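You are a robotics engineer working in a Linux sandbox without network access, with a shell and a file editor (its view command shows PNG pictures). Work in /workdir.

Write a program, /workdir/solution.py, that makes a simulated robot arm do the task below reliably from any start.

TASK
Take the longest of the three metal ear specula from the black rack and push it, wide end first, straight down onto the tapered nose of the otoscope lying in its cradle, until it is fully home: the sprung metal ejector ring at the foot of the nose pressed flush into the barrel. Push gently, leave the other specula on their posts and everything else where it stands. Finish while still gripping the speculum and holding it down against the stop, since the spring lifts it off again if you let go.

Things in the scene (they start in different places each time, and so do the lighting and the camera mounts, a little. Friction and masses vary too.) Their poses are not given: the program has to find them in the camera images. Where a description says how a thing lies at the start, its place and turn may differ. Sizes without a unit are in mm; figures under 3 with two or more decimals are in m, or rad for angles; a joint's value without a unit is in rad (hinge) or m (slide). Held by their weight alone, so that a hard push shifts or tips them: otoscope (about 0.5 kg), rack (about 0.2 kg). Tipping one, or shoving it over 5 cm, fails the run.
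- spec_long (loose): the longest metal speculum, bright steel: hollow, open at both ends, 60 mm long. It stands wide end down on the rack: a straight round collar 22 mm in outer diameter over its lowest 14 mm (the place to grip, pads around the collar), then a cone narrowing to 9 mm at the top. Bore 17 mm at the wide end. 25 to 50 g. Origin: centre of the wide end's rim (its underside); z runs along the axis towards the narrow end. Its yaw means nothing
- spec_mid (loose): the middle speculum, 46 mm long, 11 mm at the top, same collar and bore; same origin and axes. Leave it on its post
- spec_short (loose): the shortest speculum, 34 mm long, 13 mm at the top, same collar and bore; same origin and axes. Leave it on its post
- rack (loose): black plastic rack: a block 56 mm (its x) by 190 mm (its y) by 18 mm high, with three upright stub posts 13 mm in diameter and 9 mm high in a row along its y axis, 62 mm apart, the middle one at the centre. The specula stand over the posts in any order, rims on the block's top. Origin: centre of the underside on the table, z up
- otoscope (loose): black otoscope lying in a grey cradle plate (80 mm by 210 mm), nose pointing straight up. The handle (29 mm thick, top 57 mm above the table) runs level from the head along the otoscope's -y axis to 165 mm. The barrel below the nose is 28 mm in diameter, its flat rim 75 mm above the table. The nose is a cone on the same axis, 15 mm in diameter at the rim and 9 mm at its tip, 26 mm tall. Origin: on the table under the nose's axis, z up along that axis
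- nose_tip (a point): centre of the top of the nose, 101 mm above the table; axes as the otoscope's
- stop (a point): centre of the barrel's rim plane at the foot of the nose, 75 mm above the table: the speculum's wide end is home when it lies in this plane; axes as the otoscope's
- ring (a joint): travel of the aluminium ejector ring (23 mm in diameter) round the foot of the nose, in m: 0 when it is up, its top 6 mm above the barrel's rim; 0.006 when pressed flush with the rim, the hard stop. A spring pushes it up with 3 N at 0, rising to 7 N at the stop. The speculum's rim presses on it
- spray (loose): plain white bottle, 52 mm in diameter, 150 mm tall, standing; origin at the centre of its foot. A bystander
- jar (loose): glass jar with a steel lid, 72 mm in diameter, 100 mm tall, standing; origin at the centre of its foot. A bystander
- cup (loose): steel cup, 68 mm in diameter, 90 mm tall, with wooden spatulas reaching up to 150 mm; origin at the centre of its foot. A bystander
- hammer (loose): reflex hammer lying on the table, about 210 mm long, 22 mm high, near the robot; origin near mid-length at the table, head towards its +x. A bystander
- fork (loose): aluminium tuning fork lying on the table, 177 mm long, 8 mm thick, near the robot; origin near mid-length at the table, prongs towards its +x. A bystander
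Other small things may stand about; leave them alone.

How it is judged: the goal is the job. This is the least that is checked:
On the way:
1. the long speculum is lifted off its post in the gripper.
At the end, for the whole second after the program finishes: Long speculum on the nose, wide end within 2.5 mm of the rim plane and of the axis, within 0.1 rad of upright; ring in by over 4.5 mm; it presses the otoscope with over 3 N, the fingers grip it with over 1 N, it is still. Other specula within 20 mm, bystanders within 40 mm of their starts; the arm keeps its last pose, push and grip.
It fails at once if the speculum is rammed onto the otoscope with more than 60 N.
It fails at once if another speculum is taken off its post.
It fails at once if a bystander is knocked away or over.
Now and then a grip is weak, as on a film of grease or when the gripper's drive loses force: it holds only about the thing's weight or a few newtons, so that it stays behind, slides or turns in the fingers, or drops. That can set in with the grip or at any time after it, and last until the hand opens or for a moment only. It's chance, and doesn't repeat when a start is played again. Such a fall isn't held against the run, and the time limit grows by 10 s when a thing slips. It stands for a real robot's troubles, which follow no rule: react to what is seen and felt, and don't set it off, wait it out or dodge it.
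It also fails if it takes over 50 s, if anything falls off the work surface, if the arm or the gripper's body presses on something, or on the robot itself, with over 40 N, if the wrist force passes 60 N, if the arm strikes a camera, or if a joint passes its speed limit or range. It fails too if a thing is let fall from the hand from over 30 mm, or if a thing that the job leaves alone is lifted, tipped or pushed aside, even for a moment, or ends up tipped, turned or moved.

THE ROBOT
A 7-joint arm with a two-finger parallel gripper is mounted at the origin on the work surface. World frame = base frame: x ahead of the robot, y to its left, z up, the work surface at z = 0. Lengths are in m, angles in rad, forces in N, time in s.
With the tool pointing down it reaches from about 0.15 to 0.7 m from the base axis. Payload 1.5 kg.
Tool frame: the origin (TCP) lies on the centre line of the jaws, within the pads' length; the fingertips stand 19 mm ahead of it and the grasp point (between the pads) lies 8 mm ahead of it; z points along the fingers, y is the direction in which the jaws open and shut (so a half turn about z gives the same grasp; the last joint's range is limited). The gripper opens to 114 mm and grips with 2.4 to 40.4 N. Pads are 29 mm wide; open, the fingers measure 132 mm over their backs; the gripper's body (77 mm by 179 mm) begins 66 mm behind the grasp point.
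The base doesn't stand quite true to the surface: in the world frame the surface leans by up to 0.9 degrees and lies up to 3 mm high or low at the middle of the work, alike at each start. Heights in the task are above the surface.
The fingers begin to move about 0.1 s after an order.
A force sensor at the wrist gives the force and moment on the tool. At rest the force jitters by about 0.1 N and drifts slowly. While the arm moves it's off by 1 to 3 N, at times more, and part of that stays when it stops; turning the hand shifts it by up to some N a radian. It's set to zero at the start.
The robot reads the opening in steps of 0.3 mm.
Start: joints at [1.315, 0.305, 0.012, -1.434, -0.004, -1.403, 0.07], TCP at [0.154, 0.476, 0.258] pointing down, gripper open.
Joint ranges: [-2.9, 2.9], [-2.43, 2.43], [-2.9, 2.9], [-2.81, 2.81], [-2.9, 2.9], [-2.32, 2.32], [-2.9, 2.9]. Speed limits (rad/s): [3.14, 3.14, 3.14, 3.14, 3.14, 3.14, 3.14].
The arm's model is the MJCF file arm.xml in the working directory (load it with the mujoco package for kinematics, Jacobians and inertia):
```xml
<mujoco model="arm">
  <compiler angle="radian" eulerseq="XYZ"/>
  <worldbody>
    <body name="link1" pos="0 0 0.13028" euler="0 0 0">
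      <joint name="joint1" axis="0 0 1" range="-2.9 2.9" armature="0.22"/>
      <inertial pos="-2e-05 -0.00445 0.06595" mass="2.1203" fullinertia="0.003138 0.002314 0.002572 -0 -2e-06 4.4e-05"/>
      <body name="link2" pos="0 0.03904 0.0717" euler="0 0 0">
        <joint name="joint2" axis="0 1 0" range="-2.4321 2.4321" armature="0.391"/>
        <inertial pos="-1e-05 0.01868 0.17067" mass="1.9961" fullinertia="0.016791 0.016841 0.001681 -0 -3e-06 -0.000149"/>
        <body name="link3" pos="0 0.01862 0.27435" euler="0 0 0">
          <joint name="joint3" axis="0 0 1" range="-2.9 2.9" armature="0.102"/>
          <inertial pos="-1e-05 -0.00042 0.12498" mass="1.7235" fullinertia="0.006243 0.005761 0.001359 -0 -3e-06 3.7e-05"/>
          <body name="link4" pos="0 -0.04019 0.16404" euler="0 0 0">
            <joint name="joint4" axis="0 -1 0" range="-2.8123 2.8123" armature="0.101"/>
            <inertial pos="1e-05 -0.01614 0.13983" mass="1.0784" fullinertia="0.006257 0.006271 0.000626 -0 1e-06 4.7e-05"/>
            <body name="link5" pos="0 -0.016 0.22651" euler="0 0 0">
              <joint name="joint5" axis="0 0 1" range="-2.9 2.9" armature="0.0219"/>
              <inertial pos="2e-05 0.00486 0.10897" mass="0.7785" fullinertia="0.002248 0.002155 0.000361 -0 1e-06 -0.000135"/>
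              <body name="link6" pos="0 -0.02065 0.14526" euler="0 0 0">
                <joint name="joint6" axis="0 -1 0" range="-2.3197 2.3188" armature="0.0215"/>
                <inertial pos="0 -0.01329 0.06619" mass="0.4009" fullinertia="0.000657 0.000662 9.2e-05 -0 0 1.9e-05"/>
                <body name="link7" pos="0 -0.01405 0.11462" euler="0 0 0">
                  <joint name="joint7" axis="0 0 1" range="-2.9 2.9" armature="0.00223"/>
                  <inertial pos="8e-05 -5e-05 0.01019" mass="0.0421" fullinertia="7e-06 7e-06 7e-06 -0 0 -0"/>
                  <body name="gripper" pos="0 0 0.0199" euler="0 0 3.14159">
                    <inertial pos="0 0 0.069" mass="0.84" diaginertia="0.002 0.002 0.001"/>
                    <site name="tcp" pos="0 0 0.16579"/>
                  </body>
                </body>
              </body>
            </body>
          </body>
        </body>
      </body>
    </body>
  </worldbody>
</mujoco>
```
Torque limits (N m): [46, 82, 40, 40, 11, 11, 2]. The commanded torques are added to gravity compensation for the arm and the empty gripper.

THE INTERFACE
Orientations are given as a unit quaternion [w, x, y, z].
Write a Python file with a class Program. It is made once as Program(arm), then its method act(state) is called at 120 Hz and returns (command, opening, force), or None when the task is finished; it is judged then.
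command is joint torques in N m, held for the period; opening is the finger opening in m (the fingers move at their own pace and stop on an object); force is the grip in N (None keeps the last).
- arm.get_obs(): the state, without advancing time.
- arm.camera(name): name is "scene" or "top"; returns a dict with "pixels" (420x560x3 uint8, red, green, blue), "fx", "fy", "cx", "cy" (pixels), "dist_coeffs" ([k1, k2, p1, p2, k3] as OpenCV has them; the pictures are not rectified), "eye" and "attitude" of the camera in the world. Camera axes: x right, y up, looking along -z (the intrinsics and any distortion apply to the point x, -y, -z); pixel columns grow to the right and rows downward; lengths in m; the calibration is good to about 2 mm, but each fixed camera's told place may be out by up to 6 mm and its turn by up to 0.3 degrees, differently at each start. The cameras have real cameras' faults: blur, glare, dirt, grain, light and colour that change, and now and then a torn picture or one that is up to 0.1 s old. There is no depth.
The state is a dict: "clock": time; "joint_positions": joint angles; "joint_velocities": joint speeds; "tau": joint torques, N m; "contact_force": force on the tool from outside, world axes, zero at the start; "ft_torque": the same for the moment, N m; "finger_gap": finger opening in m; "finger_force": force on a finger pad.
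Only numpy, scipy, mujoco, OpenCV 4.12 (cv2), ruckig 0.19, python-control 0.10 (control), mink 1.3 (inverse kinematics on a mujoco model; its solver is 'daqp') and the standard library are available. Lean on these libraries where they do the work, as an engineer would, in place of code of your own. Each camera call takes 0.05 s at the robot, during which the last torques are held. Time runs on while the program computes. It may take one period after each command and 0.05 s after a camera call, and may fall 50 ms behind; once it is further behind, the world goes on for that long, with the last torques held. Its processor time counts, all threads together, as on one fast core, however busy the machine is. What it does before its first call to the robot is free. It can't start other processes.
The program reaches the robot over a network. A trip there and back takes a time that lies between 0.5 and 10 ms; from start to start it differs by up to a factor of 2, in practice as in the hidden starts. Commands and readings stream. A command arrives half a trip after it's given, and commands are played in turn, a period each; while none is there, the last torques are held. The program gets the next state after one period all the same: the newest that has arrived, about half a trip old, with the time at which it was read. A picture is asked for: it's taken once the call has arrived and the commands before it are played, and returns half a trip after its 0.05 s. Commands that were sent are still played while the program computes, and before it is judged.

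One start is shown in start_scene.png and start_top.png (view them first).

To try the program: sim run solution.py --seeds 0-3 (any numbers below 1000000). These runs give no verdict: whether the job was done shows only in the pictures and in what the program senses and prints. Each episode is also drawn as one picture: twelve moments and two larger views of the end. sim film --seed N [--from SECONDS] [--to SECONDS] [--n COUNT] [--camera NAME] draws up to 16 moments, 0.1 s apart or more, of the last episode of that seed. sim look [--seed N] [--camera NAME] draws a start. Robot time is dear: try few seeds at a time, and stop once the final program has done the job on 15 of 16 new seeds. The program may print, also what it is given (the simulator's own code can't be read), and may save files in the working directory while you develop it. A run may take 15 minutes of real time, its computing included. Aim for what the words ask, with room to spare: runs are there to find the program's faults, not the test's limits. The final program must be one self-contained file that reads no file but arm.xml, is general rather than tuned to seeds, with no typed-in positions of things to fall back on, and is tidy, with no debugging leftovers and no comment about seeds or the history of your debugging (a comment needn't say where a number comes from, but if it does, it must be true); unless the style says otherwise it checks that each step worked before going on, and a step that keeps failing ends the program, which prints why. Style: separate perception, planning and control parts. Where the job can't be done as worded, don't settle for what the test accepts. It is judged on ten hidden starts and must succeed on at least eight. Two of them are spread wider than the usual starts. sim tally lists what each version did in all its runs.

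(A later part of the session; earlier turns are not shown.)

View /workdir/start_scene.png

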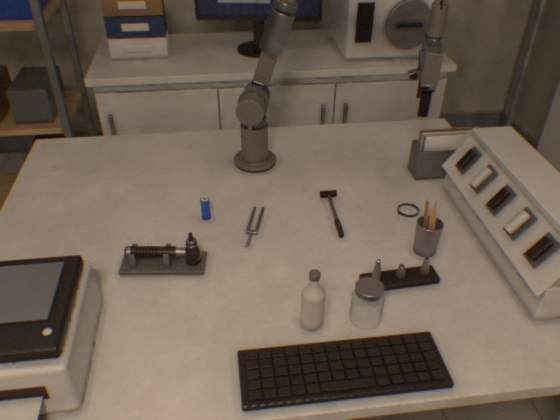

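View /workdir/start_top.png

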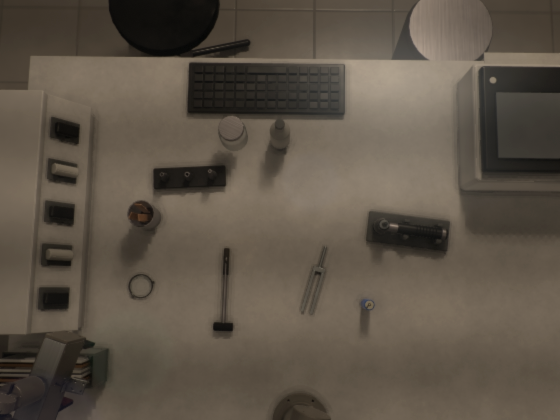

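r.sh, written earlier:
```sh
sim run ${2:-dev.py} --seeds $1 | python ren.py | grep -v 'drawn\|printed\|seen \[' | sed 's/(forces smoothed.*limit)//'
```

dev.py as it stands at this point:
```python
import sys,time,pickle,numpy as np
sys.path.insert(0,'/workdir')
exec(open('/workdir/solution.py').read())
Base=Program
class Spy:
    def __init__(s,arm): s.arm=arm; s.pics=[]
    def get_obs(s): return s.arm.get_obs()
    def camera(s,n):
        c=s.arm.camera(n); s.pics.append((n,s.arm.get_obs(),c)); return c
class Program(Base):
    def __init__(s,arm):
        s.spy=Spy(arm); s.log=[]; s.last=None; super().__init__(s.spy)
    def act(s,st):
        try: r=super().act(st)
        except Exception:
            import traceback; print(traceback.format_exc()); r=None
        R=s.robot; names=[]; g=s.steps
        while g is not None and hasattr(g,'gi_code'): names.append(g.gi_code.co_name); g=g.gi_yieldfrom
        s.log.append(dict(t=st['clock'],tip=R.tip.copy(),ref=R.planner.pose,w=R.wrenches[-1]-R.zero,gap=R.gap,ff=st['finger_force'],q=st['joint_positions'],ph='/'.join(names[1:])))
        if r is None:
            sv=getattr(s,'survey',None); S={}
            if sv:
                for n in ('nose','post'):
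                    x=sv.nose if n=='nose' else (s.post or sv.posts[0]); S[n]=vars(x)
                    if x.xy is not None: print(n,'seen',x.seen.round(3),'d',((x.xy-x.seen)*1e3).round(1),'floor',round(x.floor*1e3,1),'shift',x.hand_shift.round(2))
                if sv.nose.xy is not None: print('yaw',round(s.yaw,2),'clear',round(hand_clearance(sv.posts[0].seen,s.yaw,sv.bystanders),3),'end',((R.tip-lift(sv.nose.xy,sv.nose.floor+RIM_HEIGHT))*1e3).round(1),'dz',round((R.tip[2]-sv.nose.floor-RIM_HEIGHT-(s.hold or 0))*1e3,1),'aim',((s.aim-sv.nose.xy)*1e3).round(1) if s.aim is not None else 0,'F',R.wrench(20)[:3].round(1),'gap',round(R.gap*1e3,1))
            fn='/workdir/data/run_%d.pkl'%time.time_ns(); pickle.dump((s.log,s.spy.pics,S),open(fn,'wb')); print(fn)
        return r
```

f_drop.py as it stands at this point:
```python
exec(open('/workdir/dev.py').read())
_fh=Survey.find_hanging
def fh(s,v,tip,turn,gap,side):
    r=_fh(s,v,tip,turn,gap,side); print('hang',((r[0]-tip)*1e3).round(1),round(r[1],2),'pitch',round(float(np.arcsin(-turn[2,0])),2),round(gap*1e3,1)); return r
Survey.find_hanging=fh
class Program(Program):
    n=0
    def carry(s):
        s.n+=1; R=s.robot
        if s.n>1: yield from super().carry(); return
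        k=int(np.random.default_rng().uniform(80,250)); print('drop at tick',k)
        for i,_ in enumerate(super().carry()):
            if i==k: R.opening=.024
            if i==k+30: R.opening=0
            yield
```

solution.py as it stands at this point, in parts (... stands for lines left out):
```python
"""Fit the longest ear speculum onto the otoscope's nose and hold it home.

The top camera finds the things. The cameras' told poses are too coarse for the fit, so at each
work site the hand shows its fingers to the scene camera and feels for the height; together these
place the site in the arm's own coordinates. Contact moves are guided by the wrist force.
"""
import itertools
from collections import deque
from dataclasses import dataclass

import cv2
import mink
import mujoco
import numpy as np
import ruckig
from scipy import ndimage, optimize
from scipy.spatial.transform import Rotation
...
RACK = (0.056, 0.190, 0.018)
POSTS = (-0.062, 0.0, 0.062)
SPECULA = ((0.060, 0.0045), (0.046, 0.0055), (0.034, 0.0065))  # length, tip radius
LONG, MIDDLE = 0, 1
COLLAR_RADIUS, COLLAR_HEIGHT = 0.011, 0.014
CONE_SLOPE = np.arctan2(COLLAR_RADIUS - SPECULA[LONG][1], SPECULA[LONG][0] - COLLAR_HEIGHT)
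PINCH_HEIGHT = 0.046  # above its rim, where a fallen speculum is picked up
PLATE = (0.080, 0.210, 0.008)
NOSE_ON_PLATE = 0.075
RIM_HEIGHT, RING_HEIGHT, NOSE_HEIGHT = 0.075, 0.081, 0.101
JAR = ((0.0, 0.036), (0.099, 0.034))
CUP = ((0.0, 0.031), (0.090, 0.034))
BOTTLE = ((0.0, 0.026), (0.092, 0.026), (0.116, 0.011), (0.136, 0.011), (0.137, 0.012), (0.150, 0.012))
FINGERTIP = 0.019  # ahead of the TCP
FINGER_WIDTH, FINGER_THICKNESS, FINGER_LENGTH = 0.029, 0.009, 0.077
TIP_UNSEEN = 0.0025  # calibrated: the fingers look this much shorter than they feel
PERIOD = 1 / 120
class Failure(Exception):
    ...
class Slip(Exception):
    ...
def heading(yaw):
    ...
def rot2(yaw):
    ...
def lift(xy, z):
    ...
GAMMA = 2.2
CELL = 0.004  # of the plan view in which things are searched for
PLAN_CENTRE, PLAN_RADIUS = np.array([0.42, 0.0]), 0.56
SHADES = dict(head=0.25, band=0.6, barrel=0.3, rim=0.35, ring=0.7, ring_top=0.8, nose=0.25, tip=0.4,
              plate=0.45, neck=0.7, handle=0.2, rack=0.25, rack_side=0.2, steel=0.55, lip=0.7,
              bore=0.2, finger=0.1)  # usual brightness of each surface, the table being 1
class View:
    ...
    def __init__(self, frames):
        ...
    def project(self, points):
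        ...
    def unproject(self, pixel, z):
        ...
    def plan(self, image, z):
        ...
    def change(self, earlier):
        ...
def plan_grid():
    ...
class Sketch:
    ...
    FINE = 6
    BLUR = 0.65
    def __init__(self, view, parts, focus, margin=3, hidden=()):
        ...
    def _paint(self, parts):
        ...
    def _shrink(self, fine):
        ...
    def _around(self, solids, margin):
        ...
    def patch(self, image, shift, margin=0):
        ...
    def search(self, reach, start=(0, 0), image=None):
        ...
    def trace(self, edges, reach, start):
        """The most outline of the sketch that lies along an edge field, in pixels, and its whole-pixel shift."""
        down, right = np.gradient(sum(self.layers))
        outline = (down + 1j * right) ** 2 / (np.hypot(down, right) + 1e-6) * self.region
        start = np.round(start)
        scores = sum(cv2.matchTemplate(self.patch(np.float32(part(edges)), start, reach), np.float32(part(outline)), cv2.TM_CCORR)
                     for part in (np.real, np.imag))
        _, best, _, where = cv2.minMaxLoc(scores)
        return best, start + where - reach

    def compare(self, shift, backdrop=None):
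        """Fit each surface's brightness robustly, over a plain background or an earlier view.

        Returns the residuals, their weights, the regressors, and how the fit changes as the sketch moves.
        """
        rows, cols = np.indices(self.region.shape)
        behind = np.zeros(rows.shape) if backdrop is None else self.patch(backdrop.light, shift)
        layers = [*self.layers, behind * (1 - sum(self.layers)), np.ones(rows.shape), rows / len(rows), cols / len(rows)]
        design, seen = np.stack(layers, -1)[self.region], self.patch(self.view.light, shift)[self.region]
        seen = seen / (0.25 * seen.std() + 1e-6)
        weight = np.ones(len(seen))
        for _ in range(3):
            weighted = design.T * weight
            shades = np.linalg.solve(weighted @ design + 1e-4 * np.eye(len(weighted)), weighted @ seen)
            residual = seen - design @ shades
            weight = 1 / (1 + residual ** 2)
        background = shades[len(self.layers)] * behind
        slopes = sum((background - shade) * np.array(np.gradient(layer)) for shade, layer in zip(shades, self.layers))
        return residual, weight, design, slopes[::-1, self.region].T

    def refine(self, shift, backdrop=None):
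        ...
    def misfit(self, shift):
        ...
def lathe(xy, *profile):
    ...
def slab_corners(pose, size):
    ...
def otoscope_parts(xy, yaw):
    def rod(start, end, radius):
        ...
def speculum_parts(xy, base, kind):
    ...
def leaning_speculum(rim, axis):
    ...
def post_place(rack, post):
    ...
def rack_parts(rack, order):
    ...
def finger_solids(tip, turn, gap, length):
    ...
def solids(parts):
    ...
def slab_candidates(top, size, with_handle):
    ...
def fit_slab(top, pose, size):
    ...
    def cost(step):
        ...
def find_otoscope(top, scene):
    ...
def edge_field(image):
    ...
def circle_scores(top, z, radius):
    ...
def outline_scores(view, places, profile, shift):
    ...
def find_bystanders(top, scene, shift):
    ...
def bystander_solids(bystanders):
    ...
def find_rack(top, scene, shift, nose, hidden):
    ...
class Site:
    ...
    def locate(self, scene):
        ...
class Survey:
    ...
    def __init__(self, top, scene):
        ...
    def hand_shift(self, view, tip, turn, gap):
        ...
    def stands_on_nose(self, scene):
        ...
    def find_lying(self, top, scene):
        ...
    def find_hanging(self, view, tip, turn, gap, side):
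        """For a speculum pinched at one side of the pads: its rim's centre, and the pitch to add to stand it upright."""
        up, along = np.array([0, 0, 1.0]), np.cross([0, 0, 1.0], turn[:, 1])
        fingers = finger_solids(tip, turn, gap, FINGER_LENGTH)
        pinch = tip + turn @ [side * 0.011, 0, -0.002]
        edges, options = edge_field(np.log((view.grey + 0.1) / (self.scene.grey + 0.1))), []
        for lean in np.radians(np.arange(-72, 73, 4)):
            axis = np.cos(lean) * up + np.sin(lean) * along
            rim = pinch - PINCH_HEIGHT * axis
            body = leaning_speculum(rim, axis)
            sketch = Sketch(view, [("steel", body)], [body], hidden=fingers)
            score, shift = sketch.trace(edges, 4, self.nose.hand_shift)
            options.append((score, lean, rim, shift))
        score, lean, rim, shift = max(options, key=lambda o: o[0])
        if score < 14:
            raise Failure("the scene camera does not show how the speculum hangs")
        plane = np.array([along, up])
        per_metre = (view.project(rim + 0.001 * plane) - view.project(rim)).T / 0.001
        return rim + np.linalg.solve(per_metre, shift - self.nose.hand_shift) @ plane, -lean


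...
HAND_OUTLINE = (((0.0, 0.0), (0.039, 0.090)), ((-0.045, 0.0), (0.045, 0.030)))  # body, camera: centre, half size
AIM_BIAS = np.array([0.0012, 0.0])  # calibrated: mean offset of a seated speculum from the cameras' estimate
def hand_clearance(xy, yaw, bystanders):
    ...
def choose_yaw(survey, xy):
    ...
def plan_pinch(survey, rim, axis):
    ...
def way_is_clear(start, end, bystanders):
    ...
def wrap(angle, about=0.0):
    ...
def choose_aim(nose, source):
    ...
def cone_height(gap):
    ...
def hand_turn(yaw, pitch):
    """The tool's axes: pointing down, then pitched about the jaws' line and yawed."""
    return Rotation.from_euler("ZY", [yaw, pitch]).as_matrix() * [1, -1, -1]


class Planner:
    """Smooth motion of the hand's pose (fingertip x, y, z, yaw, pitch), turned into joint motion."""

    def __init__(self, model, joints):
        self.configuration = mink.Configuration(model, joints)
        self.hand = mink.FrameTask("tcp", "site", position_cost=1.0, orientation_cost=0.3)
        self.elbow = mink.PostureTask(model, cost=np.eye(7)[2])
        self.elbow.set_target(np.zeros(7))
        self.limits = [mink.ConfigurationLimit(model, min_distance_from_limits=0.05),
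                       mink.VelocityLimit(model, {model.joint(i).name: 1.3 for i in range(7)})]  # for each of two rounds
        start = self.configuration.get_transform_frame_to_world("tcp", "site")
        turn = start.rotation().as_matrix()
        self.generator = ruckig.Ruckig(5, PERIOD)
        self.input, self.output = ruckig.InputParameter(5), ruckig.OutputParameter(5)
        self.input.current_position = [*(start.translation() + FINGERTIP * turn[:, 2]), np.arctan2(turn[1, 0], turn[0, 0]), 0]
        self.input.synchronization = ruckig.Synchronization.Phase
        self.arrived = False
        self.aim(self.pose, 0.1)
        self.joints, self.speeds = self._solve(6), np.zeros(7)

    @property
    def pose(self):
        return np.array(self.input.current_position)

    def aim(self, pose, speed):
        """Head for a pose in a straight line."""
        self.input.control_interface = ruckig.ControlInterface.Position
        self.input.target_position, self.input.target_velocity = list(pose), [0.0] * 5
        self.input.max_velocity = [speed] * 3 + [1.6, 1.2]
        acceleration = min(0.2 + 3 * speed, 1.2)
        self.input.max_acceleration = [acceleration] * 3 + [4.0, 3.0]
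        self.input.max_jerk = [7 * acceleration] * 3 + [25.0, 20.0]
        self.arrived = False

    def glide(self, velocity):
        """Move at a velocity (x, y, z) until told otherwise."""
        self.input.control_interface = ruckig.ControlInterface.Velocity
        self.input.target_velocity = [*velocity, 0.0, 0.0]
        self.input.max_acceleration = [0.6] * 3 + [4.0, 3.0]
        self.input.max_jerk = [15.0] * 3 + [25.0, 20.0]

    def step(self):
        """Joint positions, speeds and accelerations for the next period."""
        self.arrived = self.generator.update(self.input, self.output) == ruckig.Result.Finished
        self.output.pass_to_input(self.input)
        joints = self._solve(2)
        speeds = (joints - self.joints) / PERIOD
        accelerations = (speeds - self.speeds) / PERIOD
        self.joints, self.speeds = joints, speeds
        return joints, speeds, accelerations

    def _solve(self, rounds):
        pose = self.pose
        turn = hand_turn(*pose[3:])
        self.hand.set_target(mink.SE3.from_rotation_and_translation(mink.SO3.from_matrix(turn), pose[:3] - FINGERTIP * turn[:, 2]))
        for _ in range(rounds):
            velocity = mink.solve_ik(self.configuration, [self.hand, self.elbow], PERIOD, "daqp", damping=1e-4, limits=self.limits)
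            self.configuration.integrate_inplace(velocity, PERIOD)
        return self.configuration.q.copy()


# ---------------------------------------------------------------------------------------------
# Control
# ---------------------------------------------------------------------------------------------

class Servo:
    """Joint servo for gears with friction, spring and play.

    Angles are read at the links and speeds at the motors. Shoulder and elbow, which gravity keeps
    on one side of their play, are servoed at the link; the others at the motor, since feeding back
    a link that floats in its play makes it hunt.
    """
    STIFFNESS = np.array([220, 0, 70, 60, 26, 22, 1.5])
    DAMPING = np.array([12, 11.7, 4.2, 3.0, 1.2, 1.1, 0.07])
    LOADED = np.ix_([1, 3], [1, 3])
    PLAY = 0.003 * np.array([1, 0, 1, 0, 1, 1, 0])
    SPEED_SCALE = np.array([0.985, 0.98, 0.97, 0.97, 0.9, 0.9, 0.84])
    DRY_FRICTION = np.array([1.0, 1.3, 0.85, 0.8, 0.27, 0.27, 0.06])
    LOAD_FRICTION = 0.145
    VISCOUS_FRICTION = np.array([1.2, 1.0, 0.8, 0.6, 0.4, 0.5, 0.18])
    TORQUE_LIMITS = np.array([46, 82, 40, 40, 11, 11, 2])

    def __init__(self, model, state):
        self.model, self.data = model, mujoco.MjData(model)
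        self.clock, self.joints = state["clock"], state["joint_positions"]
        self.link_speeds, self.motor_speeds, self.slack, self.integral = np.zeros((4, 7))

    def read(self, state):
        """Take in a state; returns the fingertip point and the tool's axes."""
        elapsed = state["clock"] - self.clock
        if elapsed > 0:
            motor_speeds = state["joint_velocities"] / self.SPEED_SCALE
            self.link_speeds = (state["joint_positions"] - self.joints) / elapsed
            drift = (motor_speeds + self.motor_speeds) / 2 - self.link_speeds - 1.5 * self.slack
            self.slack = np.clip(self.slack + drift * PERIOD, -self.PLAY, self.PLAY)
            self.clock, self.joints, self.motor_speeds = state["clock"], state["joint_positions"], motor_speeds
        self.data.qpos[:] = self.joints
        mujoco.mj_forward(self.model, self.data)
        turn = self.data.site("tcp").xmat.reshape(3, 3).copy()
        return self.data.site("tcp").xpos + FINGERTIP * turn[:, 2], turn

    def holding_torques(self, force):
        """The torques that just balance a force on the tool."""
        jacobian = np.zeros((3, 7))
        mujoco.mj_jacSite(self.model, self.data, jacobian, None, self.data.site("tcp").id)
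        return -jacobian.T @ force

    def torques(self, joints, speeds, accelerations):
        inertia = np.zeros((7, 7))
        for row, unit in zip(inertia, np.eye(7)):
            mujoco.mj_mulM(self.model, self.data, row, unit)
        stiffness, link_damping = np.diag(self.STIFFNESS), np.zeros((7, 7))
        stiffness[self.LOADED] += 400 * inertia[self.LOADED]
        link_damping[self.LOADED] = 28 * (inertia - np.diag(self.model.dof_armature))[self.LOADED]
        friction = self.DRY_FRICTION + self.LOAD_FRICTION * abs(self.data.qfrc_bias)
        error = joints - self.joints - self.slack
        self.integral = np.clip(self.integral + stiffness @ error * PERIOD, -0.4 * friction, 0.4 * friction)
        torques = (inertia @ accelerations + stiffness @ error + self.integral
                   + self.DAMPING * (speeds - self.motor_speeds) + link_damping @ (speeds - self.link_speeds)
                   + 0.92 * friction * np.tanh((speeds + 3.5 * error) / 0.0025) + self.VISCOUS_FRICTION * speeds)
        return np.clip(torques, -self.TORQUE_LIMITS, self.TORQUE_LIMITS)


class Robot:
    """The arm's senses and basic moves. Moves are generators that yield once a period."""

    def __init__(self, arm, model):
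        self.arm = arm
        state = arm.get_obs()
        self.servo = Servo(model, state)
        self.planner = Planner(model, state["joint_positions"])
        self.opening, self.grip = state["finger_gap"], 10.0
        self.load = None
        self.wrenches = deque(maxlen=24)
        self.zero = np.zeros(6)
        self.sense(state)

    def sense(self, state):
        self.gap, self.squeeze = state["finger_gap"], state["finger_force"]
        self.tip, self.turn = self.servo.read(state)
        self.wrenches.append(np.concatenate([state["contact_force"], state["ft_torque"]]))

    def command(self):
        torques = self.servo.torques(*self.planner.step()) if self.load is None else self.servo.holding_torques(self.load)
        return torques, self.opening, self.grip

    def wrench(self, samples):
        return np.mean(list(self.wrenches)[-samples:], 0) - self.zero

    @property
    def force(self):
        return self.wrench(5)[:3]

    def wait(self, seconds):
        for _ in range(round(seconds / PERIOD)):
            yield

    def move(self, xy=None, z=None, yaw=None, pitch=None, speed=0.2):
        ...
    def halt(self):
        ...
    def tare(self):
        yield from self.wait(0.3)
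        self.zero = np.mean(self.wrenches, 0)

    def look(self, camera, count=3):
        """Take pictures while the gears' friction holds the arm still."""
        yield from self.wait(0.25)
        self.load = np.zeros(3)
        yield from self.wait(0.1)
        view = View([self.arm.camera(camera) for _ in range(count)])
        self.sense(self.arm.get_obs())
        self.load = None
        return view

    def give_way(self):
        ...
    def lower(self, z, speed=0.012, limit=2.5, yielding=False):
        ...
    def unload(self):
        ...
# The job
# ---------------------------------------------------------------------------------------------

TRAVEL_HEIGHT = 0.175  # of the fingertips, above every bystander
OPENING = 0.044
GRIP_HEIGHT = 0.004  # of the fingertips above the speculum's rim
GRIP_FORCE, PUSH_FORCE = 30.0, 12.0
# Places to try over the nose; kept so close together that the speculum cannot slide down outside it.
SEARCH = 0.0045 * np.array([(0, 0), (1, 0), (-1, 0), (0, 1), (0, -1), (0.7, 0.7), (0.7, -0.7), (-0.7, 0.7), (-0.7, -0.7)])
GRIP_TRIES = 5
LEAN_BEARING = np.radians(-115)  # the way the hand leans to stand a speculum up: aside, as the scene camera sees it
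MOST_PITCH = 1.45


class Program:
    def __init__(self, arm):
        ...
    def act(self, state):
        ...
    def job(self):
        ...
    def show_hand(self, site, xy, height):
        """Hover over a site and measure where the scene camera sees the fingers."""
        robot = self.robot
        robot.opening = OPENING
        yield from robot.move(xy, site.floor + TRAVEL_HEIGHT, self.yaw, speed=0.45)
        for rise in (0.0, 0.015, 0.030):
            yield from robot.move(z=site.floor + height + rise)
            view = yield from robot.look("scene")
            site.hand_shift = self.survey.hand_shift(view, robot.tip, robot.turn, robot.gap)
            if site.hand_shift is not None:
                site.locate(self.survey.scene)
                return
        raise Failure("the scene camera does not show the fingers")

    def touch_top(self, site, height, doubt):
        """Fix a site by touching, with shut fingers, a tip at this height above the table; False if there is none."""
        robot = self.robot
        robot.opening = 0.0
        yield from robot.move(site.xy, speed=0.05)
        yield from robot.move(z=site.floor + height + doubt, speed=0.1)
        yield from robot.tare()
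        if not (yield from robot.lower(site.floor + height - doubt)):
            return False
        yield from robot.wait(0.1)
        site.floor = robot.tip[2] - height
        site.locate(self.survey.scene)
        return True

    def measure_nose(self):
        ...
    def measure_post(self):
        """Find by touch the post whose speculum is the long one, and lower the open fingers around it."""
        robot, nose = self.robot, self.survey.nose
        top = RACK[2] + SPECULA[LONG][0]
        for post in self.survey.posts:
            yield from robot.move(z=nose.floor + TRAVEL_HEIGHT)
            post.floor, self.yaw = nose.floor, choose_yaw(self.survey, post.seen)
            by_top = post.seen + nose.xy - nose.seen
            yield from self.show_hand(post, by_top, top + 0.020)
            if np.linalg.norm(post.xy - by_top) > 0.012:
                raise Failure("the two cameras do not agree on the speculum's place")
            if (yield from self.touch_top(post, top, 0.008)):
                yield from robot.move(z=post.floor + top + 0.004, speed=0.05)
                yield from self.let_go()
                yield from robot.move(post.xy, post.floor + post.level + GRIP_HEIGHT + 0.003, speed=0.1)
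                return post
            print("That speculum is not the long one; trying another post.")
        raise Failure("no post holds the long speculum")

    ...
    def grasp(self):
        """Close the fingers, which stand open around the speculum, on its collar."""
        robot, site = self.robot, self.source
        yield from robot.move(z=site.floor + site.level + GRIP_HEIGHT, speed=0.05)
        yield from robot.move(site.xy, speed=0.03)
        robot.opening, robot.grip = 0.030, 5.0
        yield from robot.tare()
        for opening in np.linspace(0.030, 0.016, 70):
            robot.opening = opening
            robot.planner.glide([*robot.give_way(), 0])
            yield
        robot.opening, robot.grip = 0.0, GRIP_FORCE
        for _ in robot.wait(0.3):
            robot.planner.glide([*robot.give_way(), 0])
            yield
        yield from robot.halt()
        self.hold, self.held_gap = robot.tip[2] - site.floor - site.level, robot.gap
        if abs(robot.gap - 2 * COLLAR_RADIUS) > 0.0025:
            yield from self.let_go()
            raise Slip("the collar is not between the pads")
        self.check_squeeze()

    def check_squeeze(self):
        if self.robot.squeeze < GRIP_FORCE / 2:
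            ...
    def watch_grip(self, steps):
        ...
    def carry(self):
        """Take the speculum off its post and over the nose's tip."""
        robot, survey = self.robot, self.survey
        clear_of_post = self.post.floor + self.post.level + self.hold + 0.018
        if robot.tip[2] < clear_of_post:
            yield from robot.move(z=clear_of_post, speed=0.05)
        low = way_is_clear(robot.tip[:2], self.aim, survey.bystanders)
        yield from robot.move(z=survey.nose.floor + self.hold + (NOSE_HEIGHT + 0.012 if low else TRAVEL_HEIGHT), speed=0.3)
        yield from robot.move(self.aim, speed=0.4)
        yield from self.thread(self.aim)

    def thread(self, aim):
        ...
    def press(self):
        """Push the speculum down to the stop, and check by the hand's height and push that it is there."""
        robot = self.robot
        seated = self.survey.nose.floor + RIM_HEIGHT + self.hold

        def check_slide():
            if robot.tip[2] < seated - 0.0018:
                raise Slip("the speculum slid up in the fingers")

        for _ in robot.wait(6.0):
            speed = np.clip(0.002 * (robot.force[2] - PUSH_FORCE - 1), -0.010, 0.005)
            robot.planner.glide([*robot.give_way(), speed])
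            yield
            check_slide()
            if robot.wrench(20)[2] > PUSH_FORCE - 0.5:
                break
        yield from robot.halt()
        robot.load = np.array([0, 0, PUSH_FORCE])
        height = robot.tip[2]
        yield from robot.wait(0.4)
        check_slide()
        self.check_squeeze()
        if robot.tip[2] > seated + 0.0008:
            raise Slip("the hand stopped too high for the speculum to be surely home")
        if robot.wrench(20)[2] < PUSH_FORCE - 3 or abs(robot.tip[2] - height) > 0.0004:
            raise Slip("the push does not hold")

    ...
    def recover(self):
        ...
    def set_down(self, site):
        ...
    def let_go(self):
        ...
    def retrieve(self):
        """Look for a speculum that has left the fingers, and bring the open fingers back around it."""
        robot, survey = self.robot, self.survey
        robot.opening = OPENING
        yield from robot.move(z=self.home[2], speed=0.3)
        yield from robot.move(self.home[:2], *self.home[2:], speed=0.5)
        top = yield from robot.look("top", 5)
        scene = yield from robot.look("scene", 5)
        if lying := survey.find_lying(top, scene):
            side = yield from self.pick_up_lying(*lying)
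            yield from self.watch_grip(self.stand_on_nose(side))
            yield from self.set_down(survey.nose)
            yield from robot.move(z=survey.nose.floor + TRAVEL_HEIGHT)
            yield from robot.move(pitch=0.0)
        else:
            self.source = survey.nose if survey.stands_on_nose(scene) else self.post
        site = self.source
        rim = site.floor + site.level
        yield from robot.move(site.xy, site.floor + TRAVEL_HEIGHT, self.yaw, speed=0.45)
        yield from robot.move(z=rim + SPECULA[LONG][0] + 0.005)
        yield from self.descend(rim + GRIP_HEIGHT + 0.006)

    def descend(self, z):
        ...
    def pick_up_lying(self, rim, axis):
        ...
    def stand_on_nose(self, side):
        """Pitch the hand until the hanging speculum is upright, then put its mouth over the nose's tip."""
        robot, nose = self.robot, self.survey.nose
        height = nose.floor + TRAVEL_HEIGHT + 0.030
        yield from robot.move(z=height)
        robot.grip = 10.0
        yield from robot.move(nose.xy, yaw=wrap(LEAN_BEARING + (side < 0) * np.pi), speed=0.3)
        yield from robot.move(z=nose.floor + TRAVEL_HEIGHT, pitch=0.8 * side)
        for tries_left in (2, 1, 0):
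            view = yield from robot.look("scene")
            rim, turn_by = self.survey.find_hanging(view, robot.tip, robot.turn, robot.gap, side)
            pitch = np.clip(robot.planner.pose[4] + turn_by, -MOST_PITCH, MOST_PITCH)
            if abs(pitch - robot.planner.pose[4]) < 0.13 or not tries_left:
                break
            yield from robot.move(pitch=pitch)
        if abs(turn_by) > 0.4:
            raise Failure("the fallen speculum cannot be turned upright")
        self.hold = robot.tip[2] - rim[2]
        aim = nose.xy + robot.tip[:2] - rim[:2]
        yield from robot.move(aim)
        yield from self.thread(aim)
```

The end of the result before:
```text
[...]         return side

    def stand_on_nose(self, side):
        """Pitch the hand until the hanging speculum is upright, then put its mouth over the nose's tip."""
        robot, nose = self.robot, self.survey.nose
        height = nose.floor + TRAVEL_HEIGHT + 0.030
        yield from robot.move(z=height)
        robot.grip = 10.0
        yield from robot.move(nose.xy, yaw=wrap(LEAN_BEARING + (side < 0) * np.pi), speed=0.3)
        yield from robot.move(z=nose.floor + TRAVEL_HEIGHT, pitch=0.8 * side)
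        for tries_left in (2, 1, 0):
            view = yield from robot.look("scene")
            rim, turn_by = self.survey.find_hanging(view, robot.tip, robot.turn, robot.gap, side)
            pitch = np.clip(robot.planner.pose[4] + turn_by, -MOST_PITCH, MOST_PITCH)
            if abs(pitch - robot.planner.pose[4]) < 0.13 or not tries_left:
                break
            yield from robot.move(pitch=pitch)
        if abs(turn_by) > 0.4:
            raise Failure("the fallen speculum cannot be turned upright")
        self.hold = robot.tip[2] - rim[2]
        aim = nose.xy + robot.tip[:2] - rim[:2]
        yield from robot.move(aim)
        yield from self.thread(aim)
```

```bash
cd /workdir; python - <<'E'
s=open('solution.py').read()
def rep(a,b):
    global s
    assert a in s,a
    s=s.replace(a,b)
rep('''        self.load = None
        self.wrenches = deque(maxlen=24)
        self.zero = np.zeros(6)''','''        self.load = None  # if set, the servo rests and the motors just balance this force on the tool
        self.forces = deque(maxlen=24)
        self.zero = np.zeros(3)''')
rep('self.wrenches.append(np.concatenate([state["contact_force"], state["ft_torque"]]))','self.forces.append(np.array(state["contact_force"]))')
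rep('''        torques = self.servo.torques(*self.planner.step()) if self.load is None else self.servo.holding_torques(self.load)
''','''        if self.load is None:
            torques = self.servo.torques(*self.planner.step())
        else:
            torques = self.servo.holding_torques(self.load)
''')
rep('''    def wrench(self, samples):
        return np.mean(list(self.wrenches)[-samples:], 0) - self.zero

    @property
    def force(self):
        return self.wrench(5)[:3]
''','''    @property
    def force(self):
        return np.mean(list(self.forces)[-5:], 0) - self.zero

    @property
    def steady_force(self):
        return np.mean(self.forces, 0) - self.zero
''')
rep("np.mean(self.wrenches, 0)","np.mean(self.forces, 0)"); rep("robot.wrench(20)[2]","robot.steady_force[2]")
rep('''# Places to try over the nose; kept so close together that the speculum cannot slide down outside it.
SEARCH = 0.0045 * np.array([(0, 0), (1, 0), (-1, 0), (0, 1), (0, -1), (0.7, 0.7), (0.7, -0.7), (-0.7, 0.7), (-0.7, -0.7)])''','''# Places to try over the nose: close to the aim, lest the speculum slide down outside the nose.
SEARCH = [np.zeros(2), *(0.0045 * heading(np.radians(a)) for a in (0, 180, 90, 270, 45, 315, 135, 225))]''')
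rep('''        self.check_squeeze()
        if robot.tip[2] > seated''','''        self.check_squeeze()
        if np.linalg.norm(robot.tip[:2] - nose.xy) > 0.012:
            raise Failure("the speculum went down beside the nose")
        if robot.tip[2] > seated''')
rep('''        robot = self.robot
        seated = self.survey.nose.floor''','''        robot, nose = self.robot, self.survey.nose
        seated = nose.floor''')
rep("robot.move(z=self.home[2], speed=0.3)","robot.move(z=self.home[2], pitch=0.0, speed=0.3)")
rep('''        yield from robot.move(z=survey.nose.floor + self.hold + (NOSE_HEIGHT + 0.012 if low else TRAVEL_HEIGHT), speed=0.3)
''','''        rim_height = NOSE_HEIGHT + 0.012 if low else TRAVEL_HEIGHT
        yield from robot.move(z=survey.nose.floor + rim_height + self.hold, speed=0.3)
''')
rep('''        height = nose.floor + TRAVEL_HEIGHT + 0.030
        yield from robot.move(z=height)
''','''        yield from robot.move(z=nose.floor + TRAVEL_HEIGHT + 0.030)
''')
rep('''        self.hand.set_target(mink.SE3.from_rotation_and_translation(mink.SO3.from_matrix(turn), pose[:3] - FINGERTIP * turn[:, 2]))
''','''        tcp = pose[:3] - FINGERTIP * turn[:, 2]
        self.hand.set_target(mink.SE3.from_rotation_and_translation(mink.SO3.from_matrix(turn), tcp))
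''')
rep('''PERIOD, "daqp", damping=1e-4, limits''','''PERIOD, "daqp",
                                     damping=1e-4, limits''')
rep('''        self.input.current_position = [*(start.translation() + FINGERTIP * turn[:, 2]), np.arctan2(turn[1, 0], turn[0, 0]), 0]
''','''        tip = start.translation() + FINGERTIP * turn[:, 2]
        self.input.current_position = [*tip, np.arctan2(turn[1, 0], turn[0, 0]), 0]
''')
rep("for i in range(7)})]  # for each of two rounds","for i in range(7)})]  # per round of _solve")
rep("its rim's centre, and the pitch to add to stand it upright.","its rim's centre, and the pitch that would right it.")
rep('''        scores = sum(cv2.matchTemplate(self.patch(np.float32(part(edges)), start, reach), np.float32(part(outline)), cv2.TM_CCORR)
                     for part in (np.real, np.imag))''','''        scores = sum(cv2.matchTemplate(self.patch(np.float32(part(edges)), start, reach),
                                       np.float32(part(outline)), cv2.TM_CCORR) for part in (np.real, np.imag))''')
rep('''        layers = [*self.layers, behind * (1 - sum(self.layers)), np.ones(rows.shape), rows / len(rows), cols / len(rows)]''','''        layers = [*self.layers, behind * (1 - sum(self.layers)),
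                  np.ones(rows.shape), rows / len(rows), cols / len(rows)]''')
rep('''work site the hand shows its fingers to the scene camera and feels for the height; together these
place the site in the arm's own coordinates. Contact moves are guided by the wrist force.''','''work site the hand shows its fingers to the scene camera and feels for the height; together these
place the site in the arm's own coordinates. Contact moves are guided by the wrist force. A speculum
that slips is set down, or picked up from the table, and gripped again.''')
open('solution.py','w').write(s)
d=open('dev.py').read().replace("w=R.wrenches[-1]-R.zero","w=np.r_[R.forces[-1]-R.zero,st['ft_torque']]").replace("R.wrench(20)[:3]","R.steady_force")
open('dev.py','w').write(d)
E
awk 'length>120{print FNR": "length}' solution.py
cat > fz.py <<'E'
from solution import *
m=mujoco.MjModel.from_xml_path('arm.xml'); rng=np.random.default_rng(0)
p=Planner(m,np.array([1.315,.305,.012,-1.434,-.004,-1.403,.07])); p._solve=lambda n:np.zeros(7); bad=0; n=0
for it in range(6000):
    try:
        if rng.random()<.6:
            t=p.pose; k=rng.random(5)<.4; k[1]=k[0]; t[k]=(t+rng.normal(size=5)*10**rng.uniform(-6,-1))[k]; p.aim(t,rng.choice([.02,.03,.05,.1,.2,.45]))
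            c=0
            while not p.arrived: p.step(); c+=1; assert c<3000
        else:
            for i in range(rng.integers(1,60)): p.glide([*(rng.normal(size=2)*.001*(rng.random()<.3)),-.012*(it%2)]); p.step()
            p.glide(np.zeros(3)); p.step(); c=0
            while not p.arrived: p.step(); c+=1; assert c<300
    except Exception as e: bad+=1; print(it,repr(e)[:200]); 
    if bad>4: break
print('bad',bad)
E
python fz.py
cat > f_mix.py <<'E'
exec(open('/workdir/dev.py').read())
class Program(Program):
    n=0
    def thread(s,aim):
        s.n+=1; R=s.robot
        for i,_ in enumerate(super().thread(aim)):
            if s.n==1 and i==60: R.opening=.026
            if s.n==1 and i==100: R.opening=0
            yield
    m=0
    def press(s):
        s.m+=1
        if s.m==1: s.robot.grip=2.4
        yield from super().press()
E
bash r.sh 50 f_mix.py; sed -i 's/uniform(80,250)/uniform(60,130)/' f_drop.py; bash r.sh 51-54 f_drop.py
```

```text
bad 0
seed 50: ran (32.97 s, 0.93 s of it while the program computed)
  peaks : {'wrist_N': 14.02, 'joint_speed': 0.49}
    Gripping again: the fingers do not squeeze.
    Gripping again: the speculum slid down in the fingers.
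    Gripping again: the speculum slid up in the fingers.
    The long speculum is home and held against the stop.
    yaw -0.45 clear 0.03 end [-0.9 -1.2  3.2] dz -0.3 aim [-2.  0.] F [-1.   0.2 12.3] gap 20.8
1 run
seed 51: ran (35.82 s, 0.93 s of it while the program computed)
  peaks : {'wrist_N': 13.68, 'joint_speed': 0.46}
    drop at tick 75
    Gripping again: the speculum slid down in the fingers.
    The long speculum is home and held against the stop.
    yaw -0.24 clear 0.132 end [ 1.  -0.1  3.7] dz -0.2 aim [1.1 0. ] F [-0.8  0.8 12. ] gap 21.1
seed 52: ran (23.19 s, 1.29 s of it while the program computed)
  peaks : {'wrist_N': 2.67, 'joint_speed': 0.45}
    drop at tick 92
    Gripping again: the speculum slid down in the fingers.
    Giving up: the speculum fell where the hand cannot get at it.
    yaw -0.19 clear 0.096 end [-385.1  632.5  160.7] dz 156.5 aim [1.5 0. ] F [-0.6 -0.4 -0.4] gap 43.9
seed 53: ran (38.95 s, 1.0 s of it while the program computed)
  peaks : {'wrist_N': 13.88, 'joint_speed': 0.5}
    Gripping again: the fingers do not squeeze.
    drop at tick 67
    Gripping again: the speculum slid down in the fingers.
    The long speculum is home and held against the stop.
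    yaw -0.37 clear 0.081 end [3.2 0.2 3.8] dz -0.3 aim [3.4 0. ] F [-1.1  0.5 12.2] gap 20.8
seed 54: ran (49.17 s, 1.53 s of it while the program computed)
  peaks : {'wrist_N': 13.74, 'joint_speed': 0.54}
    drop at tick 123
    Gripping again: the speculum slid down in the fingers.
    hang [  0.6   1.3 -47.8] -0.28 pitch 0.8 12.1
    hang [ -5.4 -11.5 -46.9] -0.0 pitch 0.52 12.1
    The long speculum is home and held against the stop.
    yaw -0.18 clear 0.209 end [ 0.2 -0.2  3.9] dz -0.2 aim [1.6 0. ] F [-1.   0.6 12.3] gap 21.1
4 run
```

```bash
cd /workdir; md5sum solution.py; sim run solution.py --seeds 5000-5015 | grep -v printed | sed 's/(forces smoothed.*limit)//' | tee final.txt; python - <<'E'
import re,cv2,numpy as np
f=re.findall(r'picture: (\S+)',open('/workdir/final.txt').read()); T=[];U=[]
for x in f:
    im=cv2.imread(x); T.append(im[675+150:675+370,600+110:600+500]); U.append(im[675+90:675+370,80:470])
for n,A in(('z',T),('p',U)): cv2.imwrite(f'/workdir/pics/{n}.png',cv2.resize(np.vstack([np.hstack(A[i:i+4]) for i in range(0,16,4)]),None,fx=1.25,fy=1.25,interpolation=cv2.INTER_CUBIC))
E
```

View /workdir/pics/z.png

```text
b94d1bc590b5d1c50b4fd8be10d8ffa4  solution.py
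seed 5000: ran (24.47 s, 0.94 s of it while the program computed)
  peaks : {'wrist_N': 13.87, 'joint_speed': 0.42}
    The long speculum is home and held against the stop.
seed 5001: ran (25.49 s, 0.92 s of it while the program computed)
  peaks : {'wrist_N': 13.76, 'joint_speed': 0.47}
    The long speculum is home and held against the stop.
seed 5002: ran (25.42 s, 0.97 s of it while the program computed)
  peaks : {'wrist_N': 13.7, 'joint_speed': 0.46}
    The long speculum is home and held against the stop.
seed 5003: ran (24.62 s, 1.04 s of it while the program computed)
  peaks : {'wrist_N': 13.75, 'joint_speed': 0.47}
    The long speculum is home and held against the stop.
seed 5004: ran (33.57 s, 0.96 s of it while the program computed)
  peaks : {'wrist_N': 13.78, 'joint_speed': 0.46}
    Gripping again: the speculum slid up in the fingers.
    Gripping again: the speculum slid up in the fingers.
    The long speculum is home and held against the stop.
seed 5005: ran (24.42 s, 0.92 s of it while the program computed)
  peaks : {'wrist_N': 13.51, 'joint_speed': 0.54}
    The long speculum is home and held against the stop.
seed 5006: ran (25.42 s, 0.92 s of it while the program computed)
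  peaks : {'wrist_N': 13.64, 'joint_speed': 0.45}
    The long speculum is home and held against the stop.
seed 5007: ran (24.84 s, 0.87 s of it while the program computed)
  peaks : {'wrist_N': 13.86, 'joint_speed': 0.49}
    The long speculum is home and held against the stop.
seed 5008: ran (24.86 s, 0.95 s of it while the program computed)
  peaks : {'wrist_N': 13.75, 'joint_speed': 0.46}
    The long speculum is home and held against the stop.
seed 5009: ran (25.07 s, 0.96 s of it while the program computed)
  peaks : {'wrist_N': 13.89, 'joint_speed': 0.45}
    The long speculum is home and held against the stop.
seed 5010: ran (24.01 s, 0.99 s of it while the program computed)
  peaks : {'wrist_N': 13.73, 'joint_speed': 0.44}
    The long speculum is home and held against the stop.
seed 5011: ran (24.88 s, 0.94 s of it while the program computed)
  peaks : {'wrist_N': 13.59, 'joint_speed': 0.44}
    The long speculum is home and held against the stop.
seed 5012: ran (24.1 s, 0.92 s of it while the program computed)
  peaks : {'wrist_N': 13.81, 'joint_speed': 0.45}
    The long speculum is home and held against the stop.
seed 5013: ran (24.93 s, 0.9 s of it while the program computed)
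  peaks : {'wrist_N': 13.51, 'joint_speed': 0.44}
    The long speculum is home and held against the stop.
seed 5014: ran (24.87 s, 0.96 s of it while the program computed)
  peaks : {'wrist_N': 13.83, 'joint_speed': 0.45}
    The long speculum is home and held against the stop.
seed 5015: ran (26.96 s, 0.93 s of it while the program computed)
  peaks : {'wrist_N': 13.8, 'joint_speed': 0.49}
    Gripping again: the fingers do not squeeze.
    The long speculum is home and held against the stop.
seed 5000 drawn, picture: /workdir/pics/film_185_5000.png
seed 5001 drawn, picture: /workdir/pics/film_185_5001.png
seed 5002 drawn, picture: /workdir/pics/film_185_5002.png
seed 5003 drawn, picture: /workdir/pics/film_185_5003.png
seed 5004 drawn, picture: /workdir/pics/film_185_5004.png
seed 5005 drawn, picture: /workdir/pics/film_185_5005.png
seed 5006 drawn, picture: /workdir/pics/film_185_5006.png
seed 5007 drawn, picture: /workdir/pics/film_185_5007.png
seed 5008 drawn, picture: /workdir/pics/film_185_5008.png
seed 5009 drawn, picture: /workdir/pics/film_185_5009.png
seed 5010 drawn, picture: /workdir/pics/film_185_5010.png
seed 5011 drawn, picture: /workdir/pics/film_185_5011.png
seed 5012 drawn, picture: /workdir/pics/film_185_5012.png
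seed 5013 drawn, picture: /workdir/pics/film_185_5013.png
seed 5014 drawn, picture: /workdir/pics/film_185_5014.png
seed 5015 drawn, picture: /workdir/pics/film_185_5015.png
16 run
```

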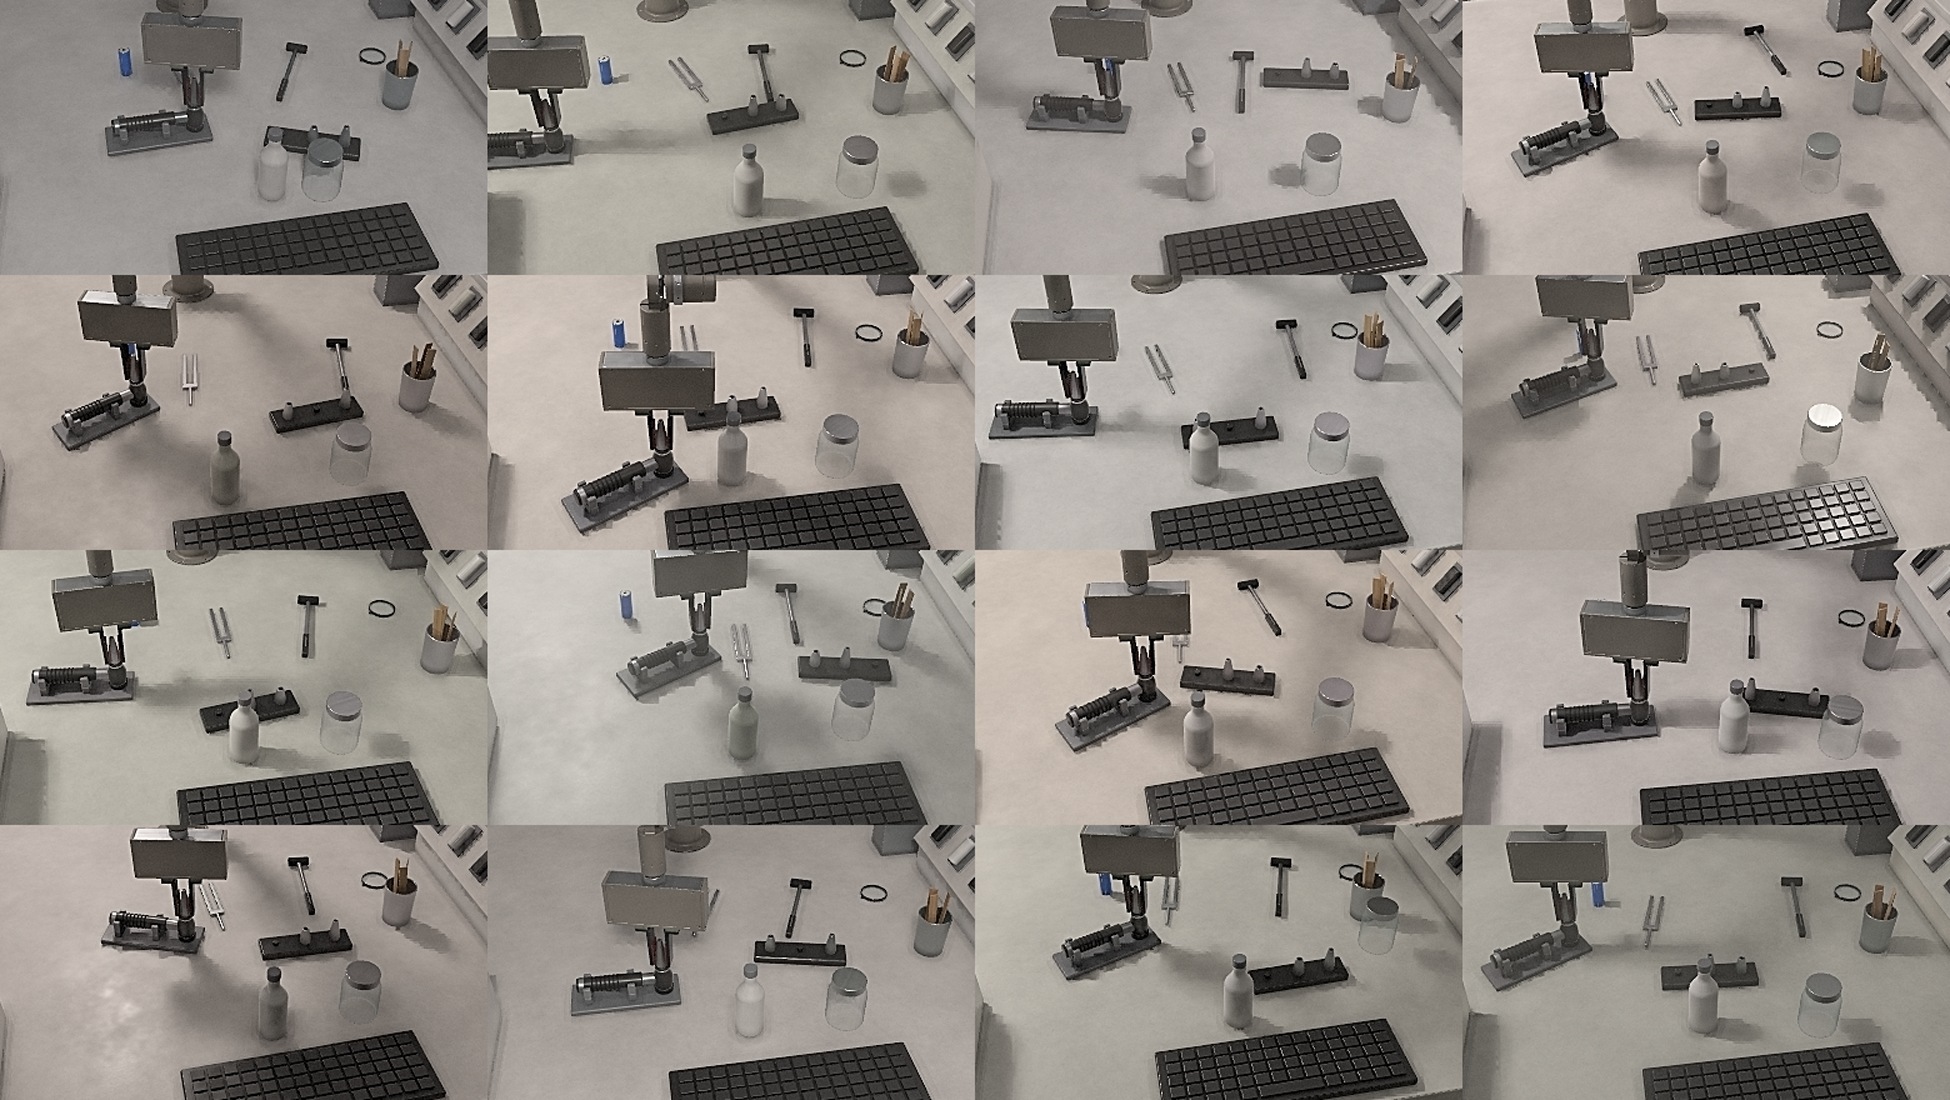

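```bash
cd /workdir; mkdir -p dev; for f in *.py r.sh final.txt; do [ $f != solution.py ] && mv $f dev/; done; mv data dev/; rm -rf __pycache__; ls; md5sum solution.py; grep -n -i "seed\|debug\|open(" solution.py; sim tally | tail -4
```

```text
arm.xml
dev
pics
solution.py
start_scene.png
start_top.png
b94d1bc590b5d1c50b4fd8be10d8ffa4  solution.py
version 14, dev.py: 12 runs, on seeds 112-115,206-207,210,219,224,254,257,259; peak wrist force 14 N, highest fall 0 mm, largest shift of a thing to be left alone 0 mm
version 15, f_mix.py: 1 runs, on seeds 50; peak wrist force 14 N, highest fall 6 mm, largest shift of a thing to be left alone 0 mm
version 16, f_drop.py: 4 runs, on seeds 51-54; peak wrist force 14 N, highest fall 58 mm, largest shift of a thing to be left alone 0 mm
version 17, solution.py as it stands: 16 runs, on seeds 5000-5015; peak wrist force 14 N, highest fall 0 mm, largest shift of a thing to be left alone 0 mm
```

```bash
cd /workdir; sim tally
```

```text
versions 1-5: 89 runs
version 6, dev.py: 35 runs, on seeds 0-22,100-111; peak wrist force 19 N, highest fall 2 mm, largest shift of a thing to be left alone 0 mm
version 7, f_piv.py: 1 runs, on seeds 0; peak wrist force 2 N, highest fall 0 mm, largest shift of a thing to be left alone 0 mm
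version 8, f_weak.py: 1 runs, on seeds 2; peak wrist force 14 N, highest fall 0 mm, largest shift of a thing to be left alone 0 mm
version 9, f_drop.py: 4 runs, on seeds 30-33; peak wrist force 4 N, highest fall 126 mm, largest shift of a thing to be left alone 220 mm
version 10, f_drop.py: 8 runs, on seeds 34-41; peak wrist force 4 N, highest fall 126 mm, largest shift of a thing to be left alone 60 mm
version 11, f_drop.py: 4 runs, on seeds 36-39; peak wrist force 11 N, highest fall 68 mm, largest shift of a thing to be left alone 2 mm
version 12, f_drop.py: 8 runs, on seeds 40-43,46-49; peak wrist force 14 N, highest fall 89 mm, largest shift of a thing to be left alone 26 mm
version 13, f_wrong.py: 2 runs, on seeds 44-45; peak wrist force 14 N, highest fall 0 mm, largest shift of a thing to be left alone 0 mm
version 14, dev.py: 12 runs, on seeds 112-115,206-207,210,219,224,254,257,259; peak wrist force 14 N, highest fall 0 mm, largest shift of a thing to be left alone 0 mm
version 15, f_mix.py: 1 runs, on seeds 50; peak wrist force 14 N, highest fall 6 mm, largest shift of a thing to be left alone 0 mm
version 16, f_drop.py: 4 runs, on seeds 51-54; peak wrist force 14 N, highest fall 58 mm, largest shift of a thing to be left alone 0 mm
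version 17, solution.py as it stands: 16 runs, on seeds 5000-5015; peak wrist force 14 N, highest fall 0 mm, largest shift of a thing to be left alone 0 mm
```

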